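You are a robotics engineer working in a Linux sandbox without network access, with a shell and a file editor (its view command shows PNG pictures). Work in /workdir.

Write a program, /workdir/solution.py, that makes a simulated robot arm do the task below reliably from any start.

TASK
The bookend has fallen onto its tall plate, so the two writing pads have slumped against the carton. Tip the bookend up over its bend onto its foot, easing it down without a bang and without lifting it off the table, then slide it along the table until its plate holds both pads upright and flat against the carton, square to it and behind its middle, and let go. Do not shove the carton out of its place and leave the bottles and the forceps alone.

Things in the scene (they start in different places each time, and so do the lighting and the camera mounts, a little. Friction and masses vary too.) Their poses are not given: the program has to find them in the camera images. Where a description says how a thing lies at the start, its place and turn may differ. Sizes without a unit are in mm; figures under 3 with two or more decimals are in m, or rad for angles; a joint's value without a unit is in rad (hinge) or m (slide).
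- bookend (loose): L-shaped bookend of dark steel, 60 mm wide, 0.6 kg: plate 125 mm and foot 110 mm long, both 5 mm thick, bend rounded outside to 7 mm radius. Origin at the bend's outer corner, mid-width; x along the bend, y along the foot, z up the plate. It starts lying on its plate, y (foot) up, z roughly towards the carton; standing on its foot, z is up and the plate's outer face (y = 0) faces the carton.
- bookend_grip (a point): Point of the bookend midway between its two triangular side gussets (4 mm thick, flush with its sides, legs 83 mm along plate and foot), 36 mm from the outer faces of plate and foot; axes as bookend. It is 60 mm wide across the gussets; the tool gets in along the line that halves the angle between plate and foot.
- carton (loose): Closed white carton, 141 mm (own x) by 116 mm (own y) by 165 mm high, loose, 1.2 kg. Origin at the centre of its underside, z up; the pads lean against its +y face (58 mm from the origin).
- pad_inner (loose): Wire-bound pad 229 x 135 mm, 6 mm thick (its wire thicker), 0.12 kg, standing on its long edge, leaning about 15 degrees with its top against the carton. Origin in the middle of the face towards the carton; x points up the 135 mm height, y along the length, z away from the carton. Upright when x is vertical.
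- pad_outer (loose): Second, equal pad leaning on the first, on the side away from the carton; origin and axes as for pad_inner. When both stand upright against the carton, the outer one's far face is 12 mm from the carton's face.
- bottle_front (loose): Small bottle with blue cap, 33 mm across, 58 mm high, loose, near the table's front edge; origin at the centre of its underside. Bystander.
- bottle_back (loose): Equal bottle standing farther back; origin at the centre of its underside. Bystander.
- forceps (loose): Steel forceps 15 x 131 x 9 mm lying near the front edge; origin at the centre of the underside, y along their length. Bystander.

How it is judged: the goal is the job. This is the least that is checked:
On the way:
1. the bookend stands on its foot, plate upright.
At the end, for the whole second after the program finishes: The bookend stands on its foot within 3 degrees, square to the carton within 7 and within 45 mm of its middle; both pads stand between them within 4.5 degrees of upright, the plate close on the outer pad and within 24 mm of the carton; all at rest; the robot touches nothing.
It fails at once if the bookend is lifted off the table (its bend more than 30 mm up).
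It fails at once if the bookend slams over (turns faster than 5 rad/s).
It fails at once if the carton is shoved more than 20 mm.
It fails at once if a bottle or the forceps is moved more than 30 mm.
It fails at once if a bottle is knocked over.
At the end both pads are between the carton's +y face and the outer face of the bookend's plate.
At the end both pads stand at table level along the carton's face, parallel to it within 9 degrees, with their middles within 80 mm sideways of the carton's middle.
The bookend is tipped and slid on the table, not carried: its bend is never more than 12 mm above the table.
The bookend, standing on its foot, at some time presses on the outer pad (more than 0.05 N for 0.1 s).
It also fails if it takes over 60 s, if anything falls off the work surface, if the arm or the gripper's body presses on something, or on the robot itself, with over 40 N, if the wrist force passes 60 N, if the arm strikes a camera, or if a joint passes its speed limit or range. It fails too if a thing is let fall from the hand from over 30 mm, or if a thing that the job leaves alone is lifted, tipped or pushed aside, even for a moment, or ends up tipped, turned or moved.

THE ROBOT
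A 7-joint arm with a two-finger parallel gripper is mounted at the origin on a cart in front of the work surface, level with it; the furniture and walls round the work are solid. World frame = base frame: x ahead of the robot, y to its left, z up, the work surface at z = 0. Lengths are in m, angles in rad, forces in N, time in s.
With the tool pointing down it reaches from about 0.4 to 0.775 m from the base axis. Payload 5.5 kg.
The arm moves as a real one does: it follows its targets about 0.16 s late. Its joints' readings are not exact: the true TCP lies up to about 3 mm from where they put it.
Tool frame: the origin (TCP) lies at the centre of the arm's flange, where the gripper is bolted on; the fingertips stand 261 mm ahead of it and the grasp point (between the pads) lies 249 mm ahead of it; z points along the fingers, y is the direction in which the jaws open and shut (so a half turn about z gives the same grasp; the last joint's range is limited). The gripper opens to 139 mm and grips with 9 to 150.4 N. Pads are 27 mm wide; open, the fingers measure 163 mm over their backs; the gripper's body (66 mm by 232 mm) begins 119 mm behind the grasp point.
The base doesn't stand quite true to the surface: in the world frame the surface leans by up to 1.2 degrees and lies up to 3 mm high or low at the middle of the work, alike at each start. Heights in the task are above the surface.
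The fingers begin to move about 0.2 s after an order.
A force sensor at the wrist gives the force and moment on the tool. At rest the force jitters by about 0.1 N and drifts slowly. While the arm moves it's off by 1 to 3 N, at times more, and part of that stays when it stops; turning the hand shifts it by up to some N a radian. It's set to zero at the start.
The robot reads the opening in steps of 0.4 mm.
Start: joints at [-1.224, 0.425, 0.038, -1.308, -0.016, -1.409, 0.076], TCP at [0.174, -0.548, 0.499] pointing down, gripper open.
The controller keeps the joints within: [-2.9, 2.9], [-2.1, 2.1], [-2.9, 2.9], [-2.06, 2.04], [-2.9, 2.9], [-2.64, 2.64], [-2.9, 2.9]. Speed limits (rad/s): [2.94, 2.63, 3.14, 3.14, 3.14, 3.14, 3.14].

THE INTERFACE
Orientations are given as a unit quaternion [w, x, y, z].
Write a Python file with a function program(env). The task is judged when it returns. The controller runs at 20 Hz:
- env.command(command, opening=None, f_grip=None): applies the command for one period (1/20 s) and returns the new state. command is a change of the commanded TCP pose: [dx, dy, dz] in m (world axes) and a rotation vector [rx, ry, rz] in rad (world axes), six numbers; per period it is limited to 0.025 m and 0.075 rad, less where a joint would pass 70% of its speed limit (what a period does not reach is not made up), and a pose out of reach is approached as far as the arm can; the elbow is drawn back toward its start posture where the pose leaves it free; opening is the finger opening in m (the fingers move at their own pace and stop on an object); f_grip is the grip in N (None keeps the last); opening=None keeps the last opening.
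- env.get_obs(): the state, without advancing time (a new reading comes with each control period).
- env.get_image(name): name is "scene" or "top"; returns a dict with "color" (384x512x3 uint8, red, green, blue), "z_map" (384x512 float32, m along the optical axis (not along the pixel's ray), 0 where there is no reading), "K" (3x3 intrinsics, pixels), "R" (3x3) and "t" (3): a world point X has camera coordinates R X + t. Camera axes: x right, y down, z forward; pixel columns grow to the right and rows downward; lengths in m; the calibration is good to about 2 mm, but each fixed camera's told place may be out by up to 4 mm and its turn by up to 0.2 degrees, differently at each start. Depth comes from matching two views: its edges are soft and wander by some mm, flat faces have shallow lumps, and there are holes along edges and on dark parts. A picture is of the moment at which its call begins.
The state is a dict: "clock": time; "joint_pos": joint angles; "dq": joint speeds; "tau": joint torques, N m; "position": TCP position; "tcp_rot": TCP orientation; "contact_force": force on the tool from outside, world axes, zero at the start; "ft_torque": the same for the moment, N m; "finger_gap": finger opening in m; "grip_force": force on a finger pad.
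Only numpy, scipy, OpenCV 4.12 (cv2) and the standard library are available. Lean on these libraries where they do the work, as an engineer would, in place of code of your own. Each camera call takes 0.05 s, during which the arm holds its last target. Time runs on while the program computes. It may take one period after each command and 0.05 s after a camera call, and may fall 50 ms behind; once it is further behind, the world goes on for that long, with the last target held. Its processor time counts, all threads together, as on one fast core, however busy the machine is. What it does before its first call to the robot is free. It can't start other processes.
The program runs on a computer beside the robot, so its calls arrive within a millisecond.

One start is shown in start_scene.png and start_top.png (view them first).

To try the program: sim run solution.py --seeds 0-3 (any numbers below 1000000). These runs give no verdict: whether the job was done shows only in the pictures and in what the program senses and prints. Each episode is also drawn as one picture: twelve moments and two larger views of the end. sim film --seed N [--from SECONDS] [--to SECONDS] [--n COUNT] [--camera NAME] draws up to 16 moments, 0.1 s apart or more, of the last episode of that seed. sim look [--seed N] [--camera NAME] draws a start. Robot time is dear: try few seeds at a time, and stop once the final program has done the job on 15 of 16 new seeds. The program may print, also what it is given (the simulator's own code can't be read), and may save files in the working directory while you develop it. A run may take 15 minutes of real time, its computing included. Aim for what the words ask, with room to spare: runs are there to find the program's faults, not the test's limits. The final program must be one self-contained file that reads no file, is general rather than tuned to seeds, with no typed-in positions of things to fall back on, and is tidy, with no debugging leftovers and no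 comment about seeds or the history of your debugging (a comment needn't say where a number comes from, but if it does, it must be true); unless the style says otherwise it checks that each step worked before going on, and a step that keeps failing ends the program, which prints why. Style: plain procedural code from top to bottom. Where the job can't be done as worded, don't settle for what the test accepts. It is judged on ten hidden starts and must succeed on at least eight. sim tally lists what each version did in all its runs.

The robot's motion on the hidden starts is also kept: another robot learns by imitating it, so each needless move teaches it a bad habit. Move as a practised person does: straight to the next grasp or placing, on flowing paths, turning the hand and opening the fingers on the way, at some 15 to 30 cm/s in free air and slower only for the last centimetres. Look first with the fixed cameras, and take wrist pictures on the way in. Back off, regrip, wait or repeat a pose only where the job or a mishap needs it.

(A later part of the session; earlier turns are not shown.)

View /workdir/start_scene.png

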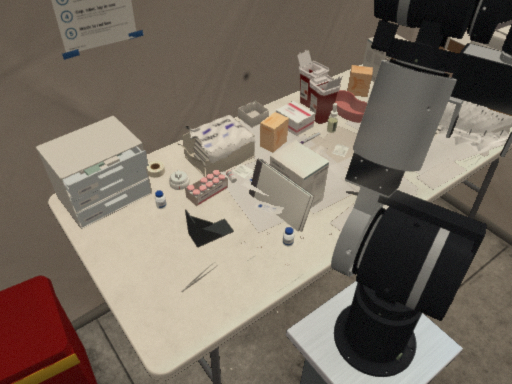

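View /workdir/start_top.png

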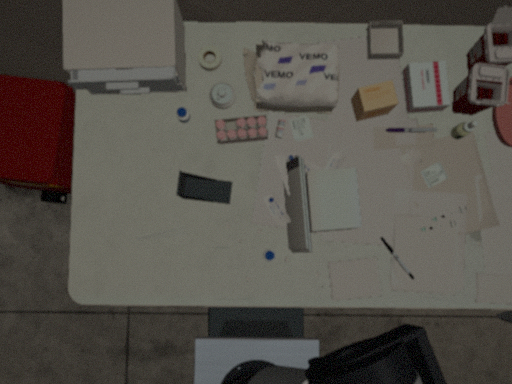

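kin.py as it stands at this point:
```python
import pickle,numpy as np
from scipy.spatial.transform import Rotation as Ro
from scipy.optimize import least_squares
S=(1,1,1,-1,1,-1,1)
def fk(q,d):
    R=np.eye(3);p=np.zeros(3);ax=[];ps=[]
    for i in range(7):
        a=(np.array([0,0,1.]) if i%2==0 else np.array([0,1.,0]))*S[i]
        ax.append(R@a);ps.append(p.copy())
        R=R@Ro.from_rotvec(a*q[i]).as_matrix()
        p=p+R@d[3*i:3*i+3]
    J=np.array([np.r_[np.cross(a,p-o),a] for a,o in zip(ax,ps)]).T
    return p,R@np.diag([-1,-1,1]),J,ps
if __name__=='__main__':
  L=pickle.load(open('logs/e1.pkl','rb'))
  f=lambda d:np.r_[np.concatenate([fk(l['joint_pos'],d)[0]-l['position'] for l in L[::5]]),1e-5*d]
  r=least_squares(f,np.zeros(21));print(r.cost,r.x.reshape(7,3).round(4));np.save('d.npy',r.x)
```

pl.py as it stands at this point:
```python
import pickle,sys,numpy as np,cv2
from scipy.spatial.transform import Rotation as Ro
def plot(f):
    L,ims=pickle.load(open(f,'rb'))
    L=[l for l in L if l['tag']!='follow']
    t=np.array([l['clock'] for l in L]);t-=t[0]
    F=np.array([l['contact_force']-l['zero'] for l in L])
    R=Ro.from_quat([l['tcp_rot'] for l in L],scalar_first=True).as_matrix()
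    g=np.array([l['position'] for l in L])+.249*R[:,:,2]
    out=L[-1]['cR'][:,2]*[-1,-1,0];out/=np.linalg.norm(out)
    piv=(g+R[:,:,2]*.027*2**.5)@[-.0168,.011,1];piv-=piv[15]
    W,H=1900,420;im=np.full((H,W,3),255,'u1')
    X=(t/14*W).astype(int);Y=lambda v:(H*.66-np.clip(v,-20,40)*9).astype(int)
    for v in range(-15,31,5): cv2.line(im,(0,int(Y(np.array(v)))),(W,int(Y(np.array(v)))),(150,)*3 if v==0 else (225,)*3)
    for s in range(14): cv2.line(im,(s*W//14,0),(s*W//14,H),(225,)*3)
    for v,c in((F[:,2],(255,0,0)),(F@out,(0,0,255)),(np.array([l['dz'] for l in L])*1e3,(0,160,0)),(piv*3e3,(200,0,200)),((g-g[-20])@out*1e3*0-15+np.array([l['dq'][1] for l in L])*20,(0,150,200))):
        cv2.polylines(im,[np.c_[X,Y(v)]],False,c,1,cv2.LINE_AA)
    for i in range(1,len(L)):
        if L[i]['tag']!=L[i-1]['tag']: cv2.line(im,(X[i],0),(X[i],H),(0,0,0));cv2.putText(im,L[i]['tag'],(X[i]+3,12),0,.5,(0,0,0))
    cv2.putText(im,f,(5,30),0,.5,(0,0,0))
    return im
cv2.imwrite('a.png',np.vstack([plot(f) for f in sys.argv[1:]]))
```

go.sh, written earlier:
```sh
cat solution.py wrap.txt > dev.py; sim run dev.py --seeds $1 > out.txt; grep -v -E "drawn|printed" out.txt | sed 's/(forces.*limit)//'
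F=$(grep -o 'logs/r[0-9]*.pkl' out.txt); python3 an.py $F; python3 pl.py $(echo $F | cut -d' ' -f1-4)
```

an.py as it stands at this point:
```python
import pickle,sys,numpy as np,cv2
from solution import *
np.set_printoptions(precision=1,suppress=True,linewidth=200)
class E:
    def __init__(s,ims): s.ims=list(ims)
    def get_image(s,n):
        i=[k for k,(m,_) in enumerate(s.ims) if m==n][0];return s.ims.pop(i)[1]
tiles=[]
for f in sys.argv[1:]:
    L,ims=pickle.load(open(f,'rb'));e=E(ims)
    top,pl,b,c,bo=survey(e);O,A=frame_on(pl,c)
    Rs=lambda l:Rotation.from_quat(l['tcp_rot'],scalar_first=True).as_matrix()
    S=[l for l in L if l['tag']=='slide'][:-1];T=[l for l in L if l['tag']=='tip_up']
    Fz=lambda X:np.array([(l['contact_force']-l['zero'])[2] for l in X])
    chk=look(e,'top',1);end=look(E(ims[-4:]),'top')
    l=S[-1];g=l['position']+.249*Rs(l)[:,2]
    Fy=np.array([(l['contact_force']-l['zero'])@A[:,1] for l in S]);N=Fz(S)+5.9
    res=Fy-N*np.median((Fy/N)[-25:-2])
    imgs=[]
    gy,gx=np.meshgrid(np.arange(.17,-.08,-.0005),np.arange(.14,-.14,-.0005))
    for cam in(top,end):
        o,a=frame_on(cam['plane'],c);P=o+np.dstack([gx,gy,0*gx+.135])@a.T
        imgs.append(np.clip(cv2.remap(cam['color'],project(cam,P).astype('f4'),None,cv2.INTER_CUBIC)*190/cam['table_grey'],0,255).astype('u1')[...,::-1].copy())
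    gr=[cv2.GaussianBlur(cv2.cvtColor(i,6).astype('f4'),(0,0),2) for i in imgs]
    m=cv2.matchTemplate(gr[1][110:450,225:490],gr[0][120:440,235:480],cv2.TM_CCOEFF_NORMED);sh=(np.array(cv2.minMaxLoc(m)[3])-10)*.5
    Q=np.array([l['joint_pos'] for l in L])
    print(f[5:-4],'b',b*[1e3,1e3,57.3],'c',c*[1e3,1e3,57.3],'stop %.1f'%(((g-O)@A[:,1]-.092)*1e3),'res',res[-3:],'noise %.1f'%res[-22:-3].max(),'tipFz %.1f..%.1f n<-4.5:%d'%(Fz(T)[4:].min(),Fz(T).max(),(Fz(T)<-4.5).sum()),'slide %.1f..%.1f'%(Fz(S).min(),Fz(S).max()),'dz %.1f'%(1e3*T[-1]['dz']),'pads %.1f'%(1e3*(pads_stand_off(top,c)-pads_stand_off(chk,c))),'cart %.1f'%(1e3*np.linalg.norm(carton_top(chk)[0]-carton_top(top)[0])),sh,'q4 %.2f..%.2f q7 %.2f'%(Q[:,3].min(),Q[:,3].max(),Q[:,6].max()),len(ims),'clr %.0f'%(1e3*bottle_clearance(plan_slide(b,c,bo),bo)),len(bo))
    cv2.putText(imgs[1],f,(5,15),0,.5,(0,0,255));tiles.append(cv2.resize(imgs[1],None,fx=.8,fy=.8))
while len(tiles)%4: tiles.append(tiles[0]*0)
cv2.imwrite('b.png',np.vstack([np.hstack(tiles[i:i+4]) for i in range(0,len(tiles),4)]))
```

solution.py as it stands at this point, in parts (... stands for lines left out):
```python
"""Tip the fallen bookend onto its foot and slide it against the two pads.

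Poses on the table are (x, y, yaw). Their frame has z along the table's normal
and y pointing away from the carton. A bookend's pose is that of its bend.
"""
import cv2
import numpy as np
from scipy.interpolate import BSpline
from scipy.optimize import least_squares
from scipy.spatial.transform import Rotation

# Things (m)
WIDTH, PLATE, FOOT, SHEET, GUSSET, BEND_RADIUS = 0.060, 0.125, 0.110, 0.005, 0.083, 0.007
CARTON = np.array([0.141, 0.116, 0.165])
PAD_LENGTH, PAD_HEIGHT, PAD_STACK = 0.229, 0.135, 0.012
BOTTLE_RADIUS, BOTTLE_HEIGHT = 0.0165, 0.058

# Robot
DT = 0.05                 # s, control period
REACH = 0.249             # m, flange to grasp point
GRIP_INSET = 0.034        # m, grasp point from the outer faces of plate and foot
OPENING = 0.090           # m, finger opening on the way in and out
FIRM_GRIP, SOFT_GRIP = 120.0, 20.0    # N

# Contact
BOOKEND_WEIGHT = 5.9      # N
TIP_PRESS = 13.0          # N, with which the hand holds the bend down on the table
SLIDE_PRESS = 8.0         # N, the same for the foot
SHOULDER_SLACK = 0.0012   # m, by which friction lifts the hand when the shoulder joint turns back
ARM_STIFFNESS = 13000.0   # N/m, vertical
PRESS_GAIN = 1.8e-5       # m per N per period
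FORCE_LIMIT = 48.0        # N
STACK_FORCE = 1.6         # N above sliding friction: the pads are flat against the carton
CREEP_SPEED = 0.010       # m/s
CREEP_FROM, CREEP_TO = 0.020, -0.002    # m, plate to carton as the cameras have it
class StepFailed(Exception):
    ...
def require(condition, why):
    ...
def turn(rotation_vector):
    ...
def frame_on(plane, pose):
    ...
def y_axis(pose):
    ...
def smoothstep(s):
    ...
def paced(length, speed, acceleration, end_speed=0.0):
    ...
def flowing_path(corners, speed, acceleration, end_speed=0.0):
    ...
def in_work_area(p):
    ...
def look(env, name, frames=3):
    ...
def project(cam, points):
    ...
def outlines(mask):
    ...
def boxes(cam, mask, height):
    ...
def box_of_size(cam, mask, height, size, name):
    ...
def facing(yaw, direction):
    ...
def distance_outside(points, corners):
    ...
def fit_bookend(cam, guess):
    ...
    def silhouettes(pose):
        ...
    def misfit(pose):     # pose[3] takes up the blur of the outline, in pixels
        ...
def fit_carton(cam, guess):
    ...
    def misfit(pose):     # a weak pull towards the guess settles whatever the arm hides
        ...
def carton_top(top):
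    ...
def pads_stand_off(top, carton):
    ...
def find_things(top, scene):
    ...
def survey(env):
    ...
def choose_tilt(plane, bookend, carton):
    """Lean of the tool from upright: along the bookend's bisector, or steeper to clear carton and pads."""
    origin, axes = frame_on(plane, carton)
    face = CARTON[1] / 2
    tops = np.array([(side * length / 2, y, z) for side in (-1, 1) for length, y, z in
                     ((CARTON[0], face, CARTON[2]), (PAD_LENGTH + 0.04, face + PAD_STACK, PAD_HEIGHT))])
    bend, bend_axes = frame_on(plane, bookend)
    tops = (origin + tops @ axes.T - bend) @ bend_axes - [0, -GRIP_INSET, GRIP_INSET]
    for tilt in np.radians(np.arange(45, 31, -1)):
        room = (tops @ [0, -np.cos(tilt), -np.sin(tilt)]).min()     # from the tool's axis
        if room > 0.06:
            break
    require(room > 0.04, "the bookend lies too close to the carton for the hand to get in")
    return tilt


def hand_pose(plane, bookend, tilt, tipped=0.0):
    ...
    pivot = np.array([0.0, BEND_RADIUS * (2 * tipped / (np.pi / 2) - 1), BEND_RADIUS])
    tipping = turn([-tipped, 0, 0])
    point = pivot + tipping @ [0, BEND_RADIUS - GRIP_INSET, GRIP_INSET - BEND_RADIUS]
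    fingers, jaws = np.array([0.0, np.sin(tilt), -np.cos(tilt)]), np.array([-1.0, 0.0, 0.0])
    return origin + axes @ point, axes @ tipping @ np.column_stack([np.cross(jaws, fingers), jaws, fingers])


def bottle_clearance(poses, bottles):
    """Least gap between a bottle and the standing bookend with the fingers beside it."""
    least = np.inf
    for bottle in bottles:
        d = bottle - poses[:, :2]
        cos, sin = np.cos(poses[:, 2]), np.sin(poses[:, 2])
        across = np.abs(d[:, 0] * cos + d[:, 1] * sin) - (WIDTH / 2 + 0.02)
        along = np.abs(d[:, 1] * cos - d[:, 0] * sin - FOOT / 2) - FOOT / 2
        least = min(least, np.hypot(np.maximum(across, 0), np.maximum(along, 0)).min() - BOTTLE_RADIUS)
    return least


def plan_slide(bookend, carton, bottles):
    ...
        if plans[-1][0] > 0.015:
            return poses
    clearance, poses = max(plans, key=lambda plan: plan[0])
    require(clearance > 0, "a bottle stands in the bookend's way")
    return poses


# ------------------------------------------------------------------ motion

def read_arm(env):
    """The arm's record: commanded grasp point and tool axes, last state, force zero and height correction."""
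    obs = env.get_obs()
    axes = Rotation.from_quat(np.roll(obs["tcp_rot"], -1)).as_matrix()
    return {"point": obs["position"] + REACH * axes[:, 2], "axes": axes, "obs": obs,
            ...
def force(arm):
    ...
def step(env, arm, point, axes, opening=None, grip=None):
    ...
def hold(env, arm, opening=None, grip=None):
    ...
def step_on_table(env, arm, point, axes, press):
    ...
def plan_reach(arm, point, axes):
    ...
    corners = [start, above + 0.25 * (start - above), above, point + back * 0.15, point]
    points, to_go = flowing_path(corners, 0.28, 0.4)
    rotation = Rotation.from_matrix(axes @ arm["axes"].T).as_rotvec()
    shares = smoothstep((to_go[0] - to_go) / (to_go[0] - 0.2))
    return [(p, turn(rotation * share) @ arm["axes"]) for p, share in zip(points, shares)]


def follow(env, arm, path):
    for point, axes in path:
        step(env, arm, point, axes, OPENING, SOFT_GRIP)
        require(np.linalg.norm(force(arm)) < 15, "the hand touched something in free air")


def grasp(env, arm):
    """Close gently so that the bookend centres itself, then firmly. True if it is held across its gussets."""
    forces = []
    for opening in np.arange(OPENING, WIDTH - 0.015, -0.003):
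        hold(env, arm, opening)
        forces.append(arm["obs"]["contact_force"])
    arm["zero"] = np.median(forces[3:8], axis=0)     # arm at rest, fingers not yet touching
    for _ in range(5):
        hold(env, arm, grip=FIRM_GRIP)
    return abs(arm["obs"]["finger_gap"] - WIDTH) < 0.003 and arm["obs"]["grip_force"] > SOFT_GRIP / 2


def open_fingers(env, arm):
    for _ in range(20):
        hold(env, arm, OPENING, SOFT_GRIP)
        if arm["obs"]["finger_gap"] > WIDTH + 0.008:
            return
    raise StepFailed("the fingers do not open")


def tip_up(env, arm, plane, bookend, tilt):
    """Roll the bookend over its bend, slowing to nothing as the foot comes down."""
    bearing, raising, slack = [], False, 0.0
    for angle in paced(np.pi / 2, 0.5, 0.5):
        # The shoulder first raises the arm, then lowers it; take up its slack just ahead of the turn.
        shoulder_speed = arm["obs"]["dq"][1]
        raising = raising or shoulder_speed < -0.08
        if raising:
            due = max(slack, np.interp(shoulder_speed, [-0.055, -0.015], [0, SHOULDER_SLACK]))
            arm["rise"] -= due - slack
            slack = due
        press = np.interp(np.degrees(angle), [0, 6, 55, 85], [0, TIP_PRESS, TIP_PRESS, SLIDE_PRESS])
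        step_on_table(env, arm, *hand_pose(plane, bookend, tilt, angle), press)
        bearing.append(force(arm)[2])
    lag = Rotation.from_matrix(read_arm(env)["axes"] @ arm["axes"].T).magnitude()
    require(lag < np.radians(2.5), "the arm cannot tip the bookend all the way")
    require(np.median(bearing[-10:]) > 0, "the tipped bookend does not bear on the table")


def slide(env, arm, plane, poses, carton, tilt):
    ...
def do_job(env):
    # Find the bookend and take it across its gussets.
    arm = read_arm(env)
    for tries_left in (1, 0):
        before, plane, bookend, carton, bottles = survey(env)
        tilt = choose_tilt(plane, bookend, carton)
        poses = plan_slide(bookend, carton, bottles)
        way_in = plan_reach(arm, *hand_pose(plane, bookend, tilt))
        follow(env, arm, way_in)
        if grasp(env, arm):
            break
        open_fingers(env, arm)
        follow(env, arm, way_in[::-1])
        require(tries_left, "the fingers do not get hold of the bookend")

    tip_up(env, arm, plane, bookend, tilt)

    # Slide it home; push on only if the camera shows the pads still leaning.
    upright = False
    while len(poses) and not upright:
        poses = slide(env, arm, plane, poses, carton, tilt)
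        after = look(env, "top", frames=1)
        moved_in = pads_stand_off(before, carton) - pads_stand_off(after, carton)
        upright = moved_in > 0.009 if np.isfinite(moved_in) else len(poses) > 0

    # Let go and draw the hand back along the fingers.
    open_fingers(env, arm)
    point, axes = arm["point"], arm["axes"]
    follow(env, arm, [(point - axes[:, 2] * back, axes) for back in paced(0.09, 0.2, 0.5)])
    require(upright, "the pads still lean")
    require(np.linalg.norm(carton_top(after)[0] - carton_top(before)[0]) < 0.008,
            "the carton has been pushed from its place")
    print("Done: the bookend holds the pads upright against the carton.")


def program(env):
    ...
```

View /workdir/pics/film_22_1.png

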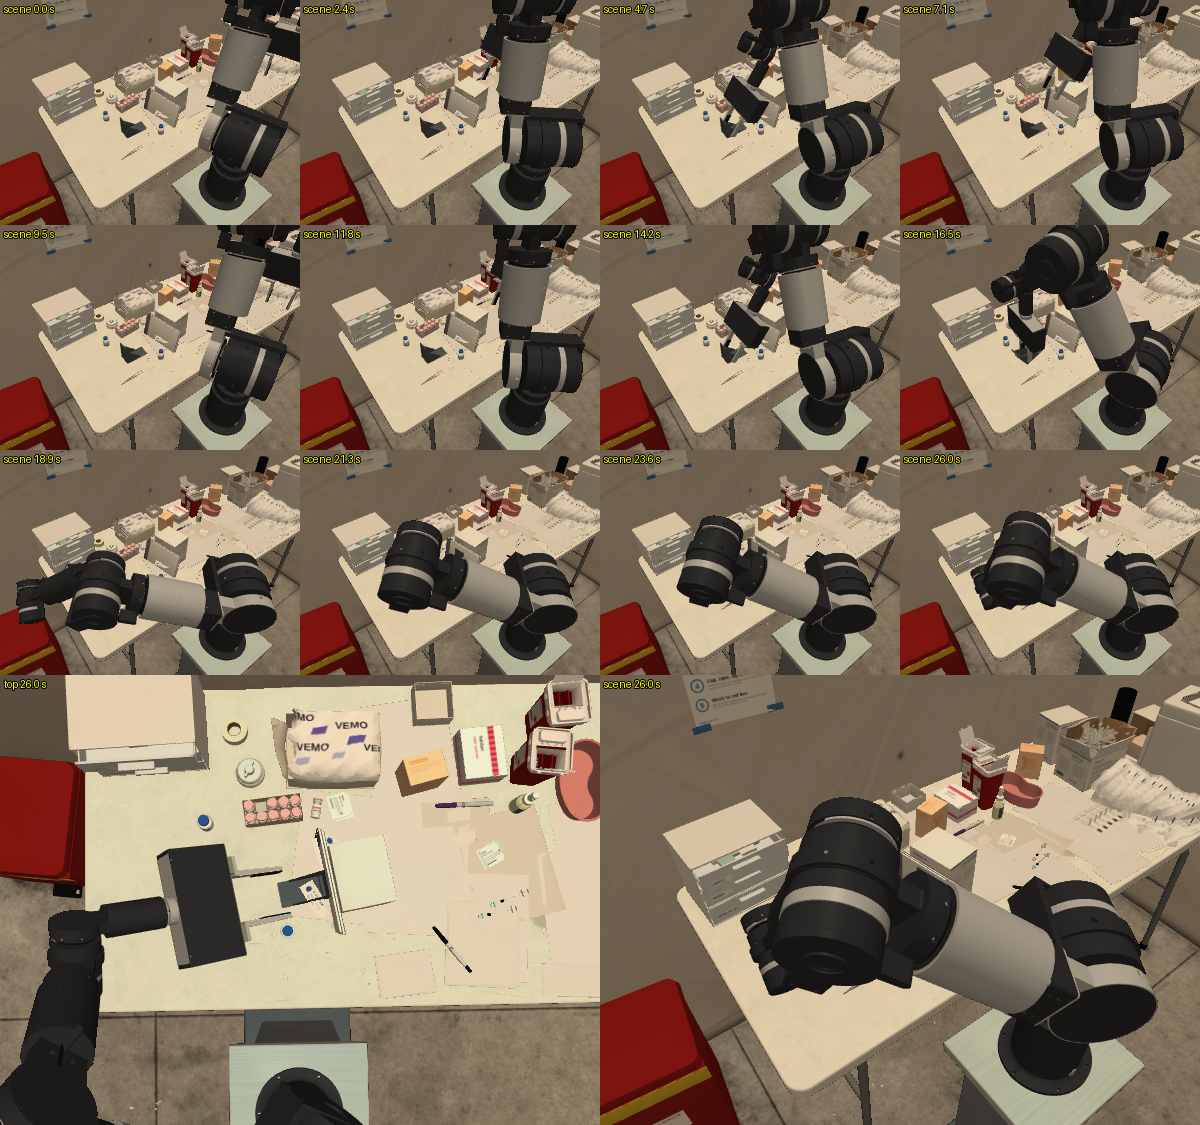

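```bash
cd /workdir; python3 - <<'E'
s=open('an.py').read()
s=s.replace("    Q=np.array","""    def caps(t):
        r,_,bl=np.moveaxis(t['color'],2,0);return [q for q,z,_ in boxes(dict(t,plane=top['plane']),bl>1.6*r+5,.058) if z[1]>.012 and z[0]<.04]
    bm=[round(1e3*min([np.linalg.norm(p-q) for q in caps(end)]+[.999])) for p in caps(top)]
    Q=np.array""").replace(",len(bo))",",'bottles',bm,'tilt %.0f'%np.degrees(choose_tilt(pl,b,c)))")
open('an.py','w').write(s)
E
sh go.sh 100-107
```

View /workdir/b.png

```text
seed 100: ran (15.8 s)
  peaks : {'wrist_N': 24.83, 'joint_speed': 0.24}
    Done: the bookend holds the pads upright against the carton.
    LOG logs/r93318.pkl
seed 101: ran (16.0 s)
  peaks : {'wrist_N': 20.75, 'joint_speed': 0.24}
    Done: the bookend holds the pads upright against the carton.
    LOG logs/r11.pkl
seed 102: ran (16.4 s)
  peaks : {'wrist_N': 20.57, 'joint_speed': 0.21}
    Done: the bookend holds the pads upright against the carton.
    LOG logs/r52367.pkl
seed 103: ran (17.4 s)
  peaks : {'wrist_N': 19.58, 'joint_speed': 0.34}
    Done: the bookend holds the pads upright against the carton.
    LOG logs/r66504.pkl
seed 104: ran (16.6 s)
  peaks : {'wrist_N': 22.22, 'joint_speed': 0.24}
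    Done: the bookend holds the pads upright against the carton.
    LOG logs/r54913.pkl
seed 105: ran (16.6 s)
  peaks : {'wrist_N': 18.63, 'joint_speed': 0.26}
    Done: the bookend holds the pads upright against the carton.
    LOG logs/r42299.pkl
seed 106: ran (16.45 s)
  peaks : {'wrist_N': 23.81, 'joint_speed': 0.3}
    Done: the bookend holds the pads upright against the carton.
    LOG logs/r37426.pkl
seed 107: ran (1.8 s)
  peaks : {'wrist_N': 0.03, 'joint_speed': 0.0}
    Stopped: a bottle stands in the bookend's way
    LOG logs/r38843.pkl
8 run
r93318 b [530.2 162.8   1.2] c [ 493.9 -223.6  -10.5] stop 14.6 res [0.1 3.2 3.3] noise 0.5 tipFz 2.2..24.6 n<-4.5:0 slide 0.2..17.2 dz 2.8 pads 15.0 cart 2.1 [1. 0.] q4 -1.73..-1.14 q7 2.50 11 clr 65 bottles [0, 1] tilt 45
r11 b [520.1 126.2   3. ] c [ 522.3 -168.3    2. ] stop 6.5 res [0.6 3.9 4.1] noise 0.2 tipFz 2.6..18.5 n<-4.5:0 slide 3.1..19.2 dz -5.3 pads 19.3 cart 0.7 [ 1.  -0.5] q4 -1.74..-1.20 q7 2.52 11 clr 93 bottles [1, 1] tilt 42
r52367 b [540.5 165.3  19.8] c [ 460.3 -180.4   -4.7] stop 9.4 res [-0.1  4.2  4. ] noise 0.3 tipFz 1.2..21.8 n<-4.5:0 slide 3.1..15.5 dz -5.4 pads 13.6 cart 0.5 [ 1.5 -0.5] q4 -1.66..-0.99 q7 2.58 11 clr 3 bottles [2, 2] tilt 35
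r66504 b [517.7 199.8 -15.7] c [ 516.6 -279.3    8.3] stop 4.4 res [-0.1  2.9  3. ] noise 0.3 tipFz 2.4..19.3 n<-4.5:0 slide -1.1..19.9 dz -1.3 pads 15.7 cart 2.7 [1.5 0. ] q4 -2.00..-0.71 q7 2.63 11 clr 38 bottles [365, 0] tilt 45
r54913 b [536.8 185.5  -0.9] c [ 573.9 -258.6   -8.4] stop 10.6 res [0.8 4.1 4.2] noise 0.4 tipFz 3.9..21.5 n<-4.5:0 slide 0.5..18.8 dz 1.7 pads 16.5 cart 0.1 [ 0.5 -0.5] q4 -1.73..-1.00 q7 2.51 11 clr 31 bottles [0, 346] tilt 45
r42299 b [505.7 144.3   0.2] c [ 572.2 -267.3   -0.1] stop 9.5 res [-0.6  2.6  3.2] noise 0.4 tipFz -2.1..17.8 n<-4.5:0 slide 4.5..19.3 dz -6.0 pads 18.5 cart 1.6 [0.5 0. ] q4 -1.80..-1.25 q7 2.53 11 clr 72 bottles [0, 368] tilt 45
r37426 b [553.1 130.7 -18. ] c [ 526.5 -285.3   -0.4] stop 10.0 res [-0.3  2.3  2.5] noise 0.4 tipFz 4.2..23.8 n<-4.5:0 slide 1.2..19.9 dz 4.0 pads 18.1 cart 1.3 [ 1.  -0.5] q4 -1.88..-0.76 q7 2.58 11 clr 8 bottles [0, 0] tilt 45
Traceback (most recent call last):
  File "/workdir/an.py", line 16, in <module>
    l=S[-1];g=l['position']+.249*Rs(l)[:,2]
      ~^^^^
IndexError: list index out of range
```

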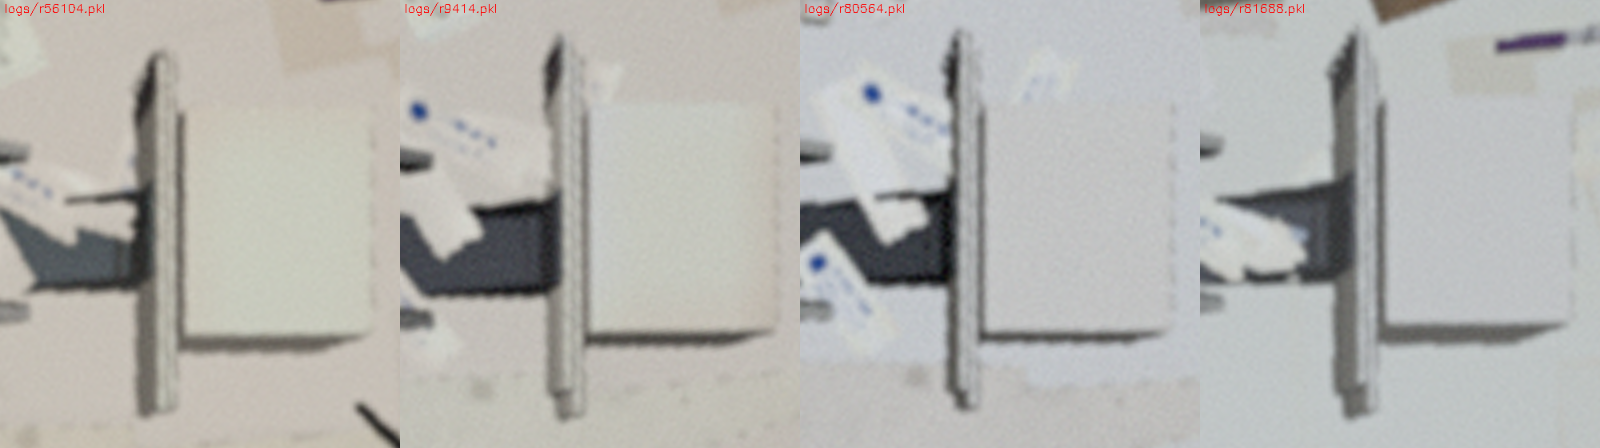

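```bash
cd /workdir; cat > bt.py <<'E'
import pickle,sys,numpy as np,cv2
from solution import *
class E:
    def __init__(s,ims): s.ims=list(ims)
    def get_image(s,n):
        i=[k for k,(m,_) in enumerate(s.ims) if m==n][0];return s.ims.pop(i)[1]
T=[]
for f in sys.argv[1:]:
    L,ims=pickle.load(open(f,'rb'));top,pl,b,c,bo=survey(E(ims));end=look(E(ims[-4:]),'top')
    print(f,b.round(3),c.round(3),np.round(bo,3).tolist());r=[]
    for cam in(top,end):
        im=cv2.resize(np.clip(cam['color']*190/cam['table_grey'],0,255).astype('u1')[90:310,110:400,::-1],None,fx=1.5,fy=1.5)
        for q in bo: cv2.circle(im,tuple(((project(top,np.r_[q,.058])-[110,90])*1.5).astype(int).tolist()),12,(0,0,255))
        r.append(im)
    T.append(np.vstack(r))
cv2.imwrite('a.png',np.vstack([np.hstack(T[:3]),np.hstack(T[3:])]))
E
python3 bt.py logs/r{38843,52367,37426,66504,54913,42299}.pkl
```

View /workdir/a.png

```text
logs/r38843.pkl [0.491 0.127 0.335] [ 0.463 -0.18   0.098] [[0.412, -0.002], [0.685, 0.191]]
logs/r52367.pkl [0.54  0.165 0.346] [ 0.46  -0.18  -0.083] [[0.426, 0.003], [0.657, 0.18]]
logs/r37426.pkl [ 0.553  0.131 -0.314] [ 0.527 -0.285 -0.007] [[0.374, -0.032], [0.643, 0.166]]
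logs/r66504.pkl [ 0.518  0.2   -0.274] [ 0.517 -0.279  0.145] [[0.377, -0.05], [0.672, 0.166]]
logs/r54913.pkl [ 0.537  0.186 -0.016] [ 0.574 -0.259 -0.147] [[0.378, -0.005], [0.66, 0.194]]
logs/r42299.pkl [0.506 0.144 0.003] [ 0.572 -0.267 -0.001] [[0.362, -0.011], [0.659, 0.206]]
```

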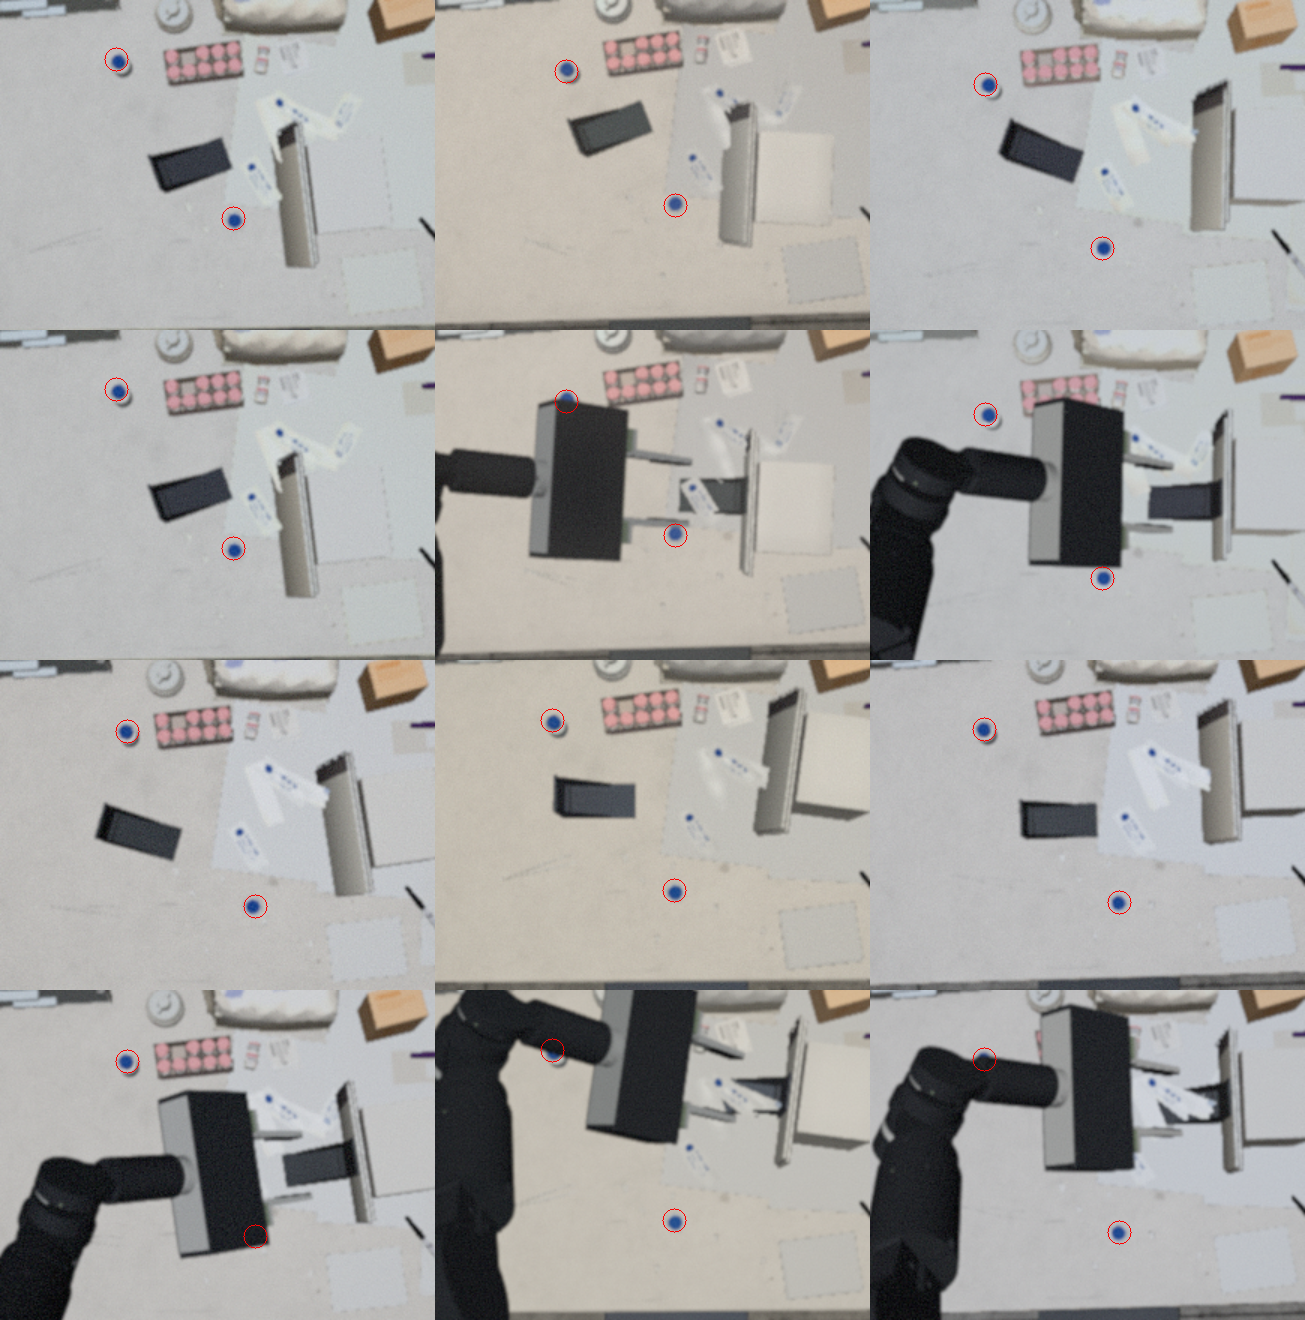

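```bash
cd /workdir; cp solution.py v2.py; python3 - <<'E'
s=open('solution.py').read()
def rep(a,b):
    global s
    assert s.count(a)==1,a
    s=s.replace(a,b)
rep('import cv2\n','from itertools import product\n\nimport cv2\n')
rep('''OPENING = 0.090           # m, finger opening on the way in and out
''','''FINGER_THICKNESS, FINGER_WIDTH = 0.012, 0.027    # m
OPENING_IN, OPENING_OUT = 0.086, 0.072           # m
''')
rep(s[s.index('    tops = np.array([(side'):s.index('    for tilt in np.radians')],'''    tops = np.array([(x * length, y, z) for x in np.linspace(-0.5, 0.5, 15) for length, y, z in
                     ((CARTON[0], face, CARTON[2]), (PAD_LENGTH + 0.04, face + PAD_STACK, PAD_HEIGHT))])
    bend, bend_axes = frame_on(plane, bookend)
    tops = (origin + tops @ axes.T - bend) @ bend_axes - [0, -GRIP_INSET, GRIP_INSET]
    tops = tops[np.abs(tops[:, 0]) < 0.13]     # under the gripper's body
''')
rep('''        room = (tops @ [0, -np.cos(tilt), -np.sin(tilt)]).min()     # from the tool's axis
        if room > 0.06:''','''        room = (tops @ [0, -np.cos(tilt), -np.sin(tilt)]).min(initial=1.0)     # from the tool's axis
        if room > 0.055:''')
rep(s[s.index('def bottle_clearance'):s.index('# ------------------------------------------------------------------ motion')],'''def bottle_clearance(poses, bottles, tilt):
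    """Least gap between a bottle and the standing bookend or the low part of the fingers beside it."""
    fingers_end = GRIP_INSET + (BOTTLE_HEIGHT + 0.005 - GRIP_INSET) / np.tan(tilt) + FINGER_WIDTH / 2 / np.sin(tilt)
    finger_backs = np.full(len(poses), WIDTH / 2 + FINGER_THICKNESS)
    finger_backs[-1] = OPENING_OUT / 2 + FINGER_THICKNESS
    cos, sin = np.cos(poses[:, 2]), np.sin(poses[:, 2])
    least = np.inf
    for bottle, (half_width, length) in product(bottles, ((WIDTH / 2, FOOT), (finger_backs, fingers_end))):
        d = bottle - poses[:, :2]
        across = np.abs(d[:, 0] * cos + d[:, 1] * sin) - half_width
        along = np.abs(d[:, 1] * cos - d[:, 0] * sin - length / 2) - length / 2
        least = min(least, np.hypot(np.maximum(across, 0), np.maximum(along, 0)).min() - BOTTLE_RADIUS)
    return least


def slide_poses(start, carton, shift, bow):
    """Poses, one per period, that bow sideways, meet the pads squarely and end in a slow creep."""
    out = y_axis(carton)
    sideways = np.array([out[1], -out[0]])
    end = carton[:2] + sideways * shift + out * (CARTON[1] / 2 + CREEP_FROM)
    lead_in = end + out * 0.07
    corners = [start[:2], (start[:2] + lead_in) / 2 + sideways * bow, lead_in + sideways * bow / 2,
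               end + out * 0.025, end]
    points, to_go = flowing_path(corners, 0.16, 0.2, CREEP_SPEED)
    squared = smoothstep((to_go[0] - to_go) / (to_go[0] - 0.045))
    poses = np.c_[points, start[2] + squared * (carton[2] - start[2])]
    creep = np.arange(CREEP_SPEED * DT, CREEP_FROM - CREEP_TO, CREEP_SPEED * DT)
    return np.vstack([poses, poses[-1] - np.outer(creep, [*out, 0])])


def plan_slide(bookend, carton, bottles, tilt):
    """Where the foot comes down and the slide from there, as direct and as central as the bottles allow."""
    def detour(option):
        shift, bow, swing = option
        return 5 * abs(shift) + abs(bow) + 0.2 * abs(swing)

    options = [(side * shift, side * bow, swing) for side, shift, bow, swing in
               product((1, -1), (0, 0.012, 0.024, 0.034), (0, 0.025, 0.05), (0, 0.15, 0.3))]
    plans = []
    for shift, bow, swing in sorted(set(options), key=detour):
        standing = bookend + [0, 0, swing * np.sign(carton[2] - bookend[2] if swing < 0 else -bookend[2])]
        poses = slide_poses(standing, carton, shift, bow)
        plans.append((bottle_clearance(poses, bottles, tilt), standing, poses))
        if plans[-1][0] > 0.014:
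            return standing, poses
    clearance, standing, poses = max(plans, key=lambda plan: plan[0])
    require(clearance > 0, "a bottle stands in the bookend's way")
    return standing, poses


''')
rep('np.sign(carton[2] - bookend[2] if swing < 0 else -bookend[2])','-np.sign(bookend[2])')
rep('''def follow(env, arm, path):
    for point, axes in path:
        step(env, arm, point, axes, OPENING, SOFT_GRIP)''','''def follow(env, arm, path, opening):
    for point, axes in path:
        step(env, arm, point, axes, opening, SOFT_GRIP)''')
rep('np.arange(OPENING, WIDTH - 0.015, -0.003)','np.arange(OPENING_IN, WIDTH - 0.018, -0.003)')
rep('''        hold(env, arm, OPENING, SOFT_GRIP)
        if arm["obs"]["finger_gap"] > WIDTH + 0.008:''','''        hold(env, arm, OPENING_OUT, SOFT_GRIP)
        if arm["obs"]["finger_gap"] > WIDTH + 0.006:''')
rep('follow(env, arm, way_in)','follow(env, arm, way_in, OPENING_IN)')
rep('follow(env, arm, way_in[::-1])','follow(env, arm, way_in[::-1], OPENING_IN)')
rep('paced(0.09, 0.2, 0.5)])','paced(0.09, 0.2, 0.5)], OPENING_OUT)')
rep('poses = plan_slide(bookend, carton, bottles)','standing, poses = plan_slide(bookend, carton, bottles, tilt)')
rep('def tip_up(env, arm, plane, bookend, tilt):','def tip_up(env, arm, plane, lying, standing, tilt):')
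rep('    tip_up(env, arm, plane, bookend, tilt)','    tip_up(env, arm, plane, bookend, standing, tilt)')
rep('''        step_on_table(env, arm, *hand_pose(plane, bookend, tilt, angle), press)''','''        pose = lying + (standing - lying) * smoothstep(np.degrees(angle) / 65)
        step_on_table(env, arm, *hand_pose(plane, pose, tilt, angle), press)''')
open('solution.py','w').write(s)
E
cat > mc.py <<'E'
from solution import *
import kin,time
d=np.load('d.npy');q0=np.array([-1.224,0.425,0.038,-1.308,-0.016,-1.409,0.076])
def go(q,g,R,n):
    for _ in range(n):
        p,Q,J,_=kin.fk(q,d);e=np.r_[g-.249*R[:,2]-p,Rotation.from_matrix(R@Q.T).as_rotvec()]
        Ji=J.T@np.linalg.inv(J@J.T+1e-5*np.eye(6));q=q+np.clip(Ji@e,-.3,.3)+(np.eye(7)-Ji@J)@(q0-q)*.05
    return q,np.linalg.norm(e[:3])
r=np.random.default_rng(0);U=r.uniform;pl=np.array([.0168,-.011,-.008]);out=[];fails=[]
for i in range(600):
    b=np.array([U(.487,.557),U(.12,.202),U(-.35,.35)]);c=np.array([U(.44,.58),U(-.32,-.13),U(-.21,.21)])
    bo=[np.array([U(.355,.43),U(-.05,.07)]),np.array([U(.635,.715),U(.165,.245)])]
    if b[1]-c[1]<.29: continue
    t=time.process_time()
    try: tl=choose_tilt(pl,b,c);st,p=plan_slide(b,c,bo,tl)
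    except StepFailed as e: fails.append(str(e));continue
    t=time.process_time()-t
    q,_=go(np.array([-.55,.68,.22,-1.82,.82,-.95,.84]),*hand_pose(pl,b,tl),6);q4=q[3]
    for a in np.linspace(0,np.pi/2,8): q,e=go(q,*hand_pose(pl,b+(st-b)*smoothstep(a/1.13),tl,a),3)
    g,R=hand_pose(pl,st,tl,np.pi/2);w=np.linalg.norm(g-(.249+.187)*R[:,2]-[0,0,.3235])
    out.append([np.degrees(tl),bottle_clearance(p,bo,tl),abs((p[-1,:2]-c[:2])@[np.cos(c[2]),np.sin(c[2])]),st[2]-b[2],q4,q[3],w,t])
out=np.array(out);import collections;print(len(out),collections.Counter(fails))
np.set_printoptions(precision=3,suppress=True);print('tilt clr shift swing q4start q4end wrist t');print(np.percentile(out,[0,1,3,10,50,90,97,99,100],axis=0))
for b,c,bo in (([0.491,0.127,0.335],[0.463,-0.18,0.098],[[0.412,-0.002],[0.685,0.191]]),([0.54,0.165,0.346],[0.46,-0.18,-0.083],[[0.426,0.003],[0.657,0.18]]),([0.553,0.131,-0.314],[0.527,-0.285,-0.007],[[0.374,-0.032],[0.643,0.166]])):
    b,c,bo=map(np.array,(b,c,bo));tl=choose_tilt(pl,b,c);st,p=plan_slide(b,c,bo,tl);print(np.degrees(tl),st-b,bottle_clearance(p,bo,tl),(p[-1,:2]-c[:2])@[np.cos(c[2]),np.sin(c[2])])
E
OMP_NUM_THREADS=1 python3 mc.py
```

```text
555 Counter({"a bottle stands in the bookend's way": 6})
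tilt clr shift swing q4start q4end wrist t
[[37.     0.     0.    -0.3   -2.106 -1.654  0.588  0.001]
 [39.     0.006  0.     0.    -2.06  -1.574  0.612  0.001]
 [42.     0.014  0.     0.    -2.03  -1.54   0.624  0.001]
 [45.     0.017  0.     0.    -1.973 -1.436  0.652  0.001]
 [45.     0.05   0.     0.    -1.726 -1.156  0.721  0.001]
 [45.     0.086  0.012  0.    -1.47  -0.774  0.793  0.004]
 [45.     0.098  0.034  0.    -1.39  -0.643  0.813  0.022]
 [45.     0.107  0.034  0.    -1.365 -0.551  0.824  0.033]
 [45.     0.119  0.034  0.15  -1.322 -0.241  0.849  0.034]]
41.0 [0. 0. 0.] 0.009919931537082583 0.034
45.0 [0. 0. 0.] 0.014543941946575129 0.024000000000000018
45.0 [0. 0. 0.] 0.015663750251654764 7.258445858114813e-17
```

```bash
cd /workdir; cat > mc2.py <<'E'
exec(open('mc.py').read().split('r=np.random')[0])
import pickle
L=pickle.load(open('logs/r66504.pkl','rb'))[0];print([(l['tag'][:3],round(l['joint_pos'][3],2)) for l in L[30:130:6]])
pl=np.array([.0168,-.011,-.008])
p,R,_,_=kin.fk(q0,d);arm={'point':p+.249*R[:,2],'axes':R}
for b in ([.518,.2,-.274],[.487,.2,-.35],[.487,.12,-.35],[.5,.16,-.35],[.52,.2,-.35],[.52,.12,-.35],[.49,.2,-.2]):
  for tl in (45,38,52):
    b=np.array(b);q=q0;qs=[]
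    for g,R in plan_reach(arm,*hand_pose(pl,b,np.radians(tl))): q,_=go(q,g,R,1);qs.append(q[3])
    n=len(qs)
    for a in np.linspace(0,np.pi/2,30): q,e=go(q,*hand_pose(pl,b,np.radians(tl),a),1);qs.append(q[3])
    print(b,tl,'appr min %.2f at %d/%d grasp %.2f tip min %.2f'%(min(qs[:n]),np.argmin(qs[:n]),n,qs[n-1],min(qs[n:])))
E
python3 mc2.py
```

```text
[('fol', np.float64(-1.51)), ('fol', np.float64(-1.54)), ('fol', np.float64(-1.6)), ('fol', np.float64(-1.69)), ('fol', np.float64(-1.81)), ('fol', np.float64(-1.91)), ('fol', np.float64(-1.97)), ('fol', np.float64(-1.99)), ('fol', np.float64(-1.99)), ('gra', np.float64(-1.99)), ('gra', np.float64(-1.99)), ('gra', np.float64(-1.98)), ('tip', np.float64(-1.98)), ('tip', np.float64(-1.98)), ('tip', np.float64(-1.97)), ('tip', np.float64(-1.93)), ('tip', np.float64(-1.88))]
[ 0.518  0.2   -0.274] 45 appr min -2.01 at 74/79 grasp -2.01 tip min -2.01
[ 0.518  0.2   -0.274] 38 appr min -2.02 at 72/80 grasp -2.01 tip min -2.01
[ 0.518  0.2   -0.274] 52 appr min -2.00 at 77/78 grasp -2.00 tip min -2.01
[ 0.487  0.2   -0.35 ] 45 appr min -2.15 at 70/78 grasp -2.15 tip min -2.15
[ 0.487  0.2   -0.35 ] 38 appr min -2.15 at 70/79 grasp -2.15 tip min -2.15
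[ 0.487  0.2   -0.35 ] 52 appr min -2.14 at 72/77 grasp -2.14 tip min -2.15
[ 0.487  0.12  -0.35 ] 45 appr min -2.06 at 71/73 grasp -2.06 tip min -2.07
[ 0.487  0.12  -0.35 ] 38 appr min -2.08 at 69/74 grasp -2.08 tip min -2.08
[ 0.487  0.12  -0.35 ] 52 appr min -2.04 at 71/72 grasp -2.04 tip min -2.06
[ 0.5   0.16 -0.35] 45 appr min -2.08 at 72/76 grasp -2.08 tip min -2.08
[ 0.5   0.16 -0.35] 38 appr min -2.09 at 70/77 grasp -2.08 tip min -2.08
[ 0.5   0.16 -0.35] 52 appr min -2.07 at 74/75 grasp -2.07 tip min -2.08
[ 0.52  0.2  -0.35] 45 appr min -2.07 at 71/79 grasp -2.07 tip min -2.07
[ 0.52  0.2  -0.35] 38 appr min -2.07 at 70/80 grasp -2.06 tip min -2.06
[ 0.52  0.2  -0.35] 52 appr min -2.07 at 72/78 grasp -2.06 tip min -2.07
[ 0.52  0.12 -0.35] 45 appr min -1.99 at 72/74 grasp -1.99 tip min -1.99
[ 0.52  0.12 -0.35] 38 appr min -2.00 at 70/75 grasp -2.00 tip min -2.00
[ 0.52  0.12 -0.35] 52 appr min -1.97 at 72/73 grasp -1.97 tip min -1.99
[ 0.49  0.2  -0.2 ] 45 appr min -2.02 at 75/78 grasp -2.02 tip min -2.02
[ 0.49  0.2  -0.2 ] 38 appr min -2.03 at 74/79 grasp -2.03 tip min -2.03
[ 0.49  0.2  -0.2 ] 52 appr min -2.00 at 76/77 grasp -2.00 tip min -2.02
```

```bash
cd /workdir; python3 - <<'E'
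s=open('solution.py').read()
def rep(a,b):
    global s
    assert s.count(a)==1,a
    s=s.replace(a,b)
rep('''GRIP_INSET = 0.034 ''','''SHOULDER = np.array([0.0, 0.0, 0.324])           # m
WRIST_TO_FLANGE, WRIST_NEAREST = 0.187, 0.435    # m; nearer to the shoulder, the elbow meets its stop
GRIP_INSET = 0.034 ''')
rep('''def bottle_clearance(''','''def within_elbow_range(plane, bookend, tilt):
    """The pose in which to take the bookend: if need be, the closing fingers swivel it a few degrees."""
    grip = bookend[:2] - y_axis(bookend) * GRIP_INSET
    for swivel in np.radians(np.arange(0, 10)):
        pose = bookend + [0, 0, swivel]
        pose[:2] = grip + y_axis(pose) * GRIP_INSET
        point, axes = hand_pose(plane, pose, tilt)
        if np.linalg.norm(point - (REACH + WRIST_TO_FLANGE) * axes[:, 2] - SHOULDER) > WRIST_NEAREST:
            return pose
    raise StepFailed("the bookend lies too near the robot to be grasped")


def bottle_clearance(''')
rep('''        standing, poses = plan_slide(bookend''','''        bookend = within_elbow_range(plane, bookend, tilt)
        standing, poses = plan_slide(bookend''')
rep('''    def detour(option):
''','''    def detour(option):     # shift: of the end from the carton's middle; swing: of the foot while tipping
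''')
open('solution.py','w').write(s)
a=open('an.py').read()
a=a.replace("bottle_clearance(plan_slide(b,c,bo),bo)","bottle_clearance(plan_slide(b,c,bo,tl)[1],bo,tl)").replace("    Rs=lambda","    if not L: print(f,'no motion');continue\n    tl=choose_tilt(pl,b,c)\n    Rs=lambda").replace("'stop %.1f'","'side %.0f'%(1e3*(g-O)@A[:,0]),'stop %.1f'")
open('an.py','w').write(a)
E
cat solution.py > fault.py; cat >> fault.py <<'E'

WRIST_NEAREST = 0.478
_w = within_elbow_range
def within_elbow_range(p,b,t):
    r=_w(p,b,t); print('swivel',np.degrees(r[2]-b[2])); return r
_p = plan_slide
def plan_slide(b,c,bo,t):
    st=b+[0,0,.3]; return st, slide_poses(st,c,0,0)
E
cat wrap.txt >> fault.py; sim run fault.py --seeds 103-103;  cat solution.py wrap.txt > dev.py; sim run dev.py --seeds 107-107;  sim run dev.py --seeds 102-102; python3 an.py logs/r{66504,38843,52367}.pkl; python3 pl.py logs/r{66504,38843,52367}.pkl
```

View /workdir/b.png

```text
seed 103: ran (17.35 s)
  peaks (forces smoothed over 0.04 s; joint_speed as a share of its limit): {'wrist_N': 17.18, 'joint_speed': 0.24}
  printed:
    swivel 8.0
    Done: the bookend holds the pads upright against the carton.
    LOG logs/r66504.pkl
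seed 103 drawn, picture: /workdir/pics/film_31_103.png
1 run
seed 107: ran (15.9 s)
  peaks (forces smoothed over 0.04 s; joint_speed as a share of its limit): {'wrist_N': 27.71, 'joint_speed': 0.24}
  printed:
    Done: the bookend holds the pads upright against the carton.
    LOG logs/r38843.pkl
seed 107 drawn, picture: /workdir/pics/film_32_107.png
1 run
seed 102: ran (16.45 s)
  peaks (forces smoothed over 0.04 s; joint_speed as a share of its limit): {'wrist_N': 20.36, 'joint_speed': 0.28}
  printed:
    Done: the bookend holds the pads upright against the carton.
    LOG logs/r52367.pkl
seed 102 drawn, picture: /workdir/pics/film_33_102.png
1 run
r66504 b [517.7 199.8 -15.7] c [ 516.6 -279.3    8.3] side 1 stop 4.5 res [0.1 3.  3.1] noise 0.2 tipFz 4.4..18.4 n<-4.5:0 slide 0.0..16.9 dz -0.1 pads 15.5 cart 2.5 [1. 0.] q4 -1.99..-1.23 q7 2.48 11 clr 51 bottles [365, 0] tilt 45
r38843 b [491.3 126.7  19.2] c [ 463.5 -180.3    5.6] side 34 stop 9.4 res [0.2 4.4 4.4] noise 0.2 tipFz 5.1..30.5 n<-4.5:0 slide 0.1..15.8 dz 2.2 pads 16.3 cart 2.5 [1. 0.] q4 -1.86..-0.97 q7 2.51 11 clr 11 bottles [1, 0] tilt 41
r52367 b [540.5 165.3  19.8] c [ 460.3 -180.4   -4.7] side 24 stop 9.2 res [0.5 3.6 4.1] noise 0.3 tipFz -2.1..20.2 n<-4.5:0 slide 2.5..16.4 dz -6.0 pads 14.8 cart 1.6 [ 1.5 -0.5] q4 -1.73..-0.66 q7 2.47 11 clr 15 bottles [2, 289] tilt 45
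```

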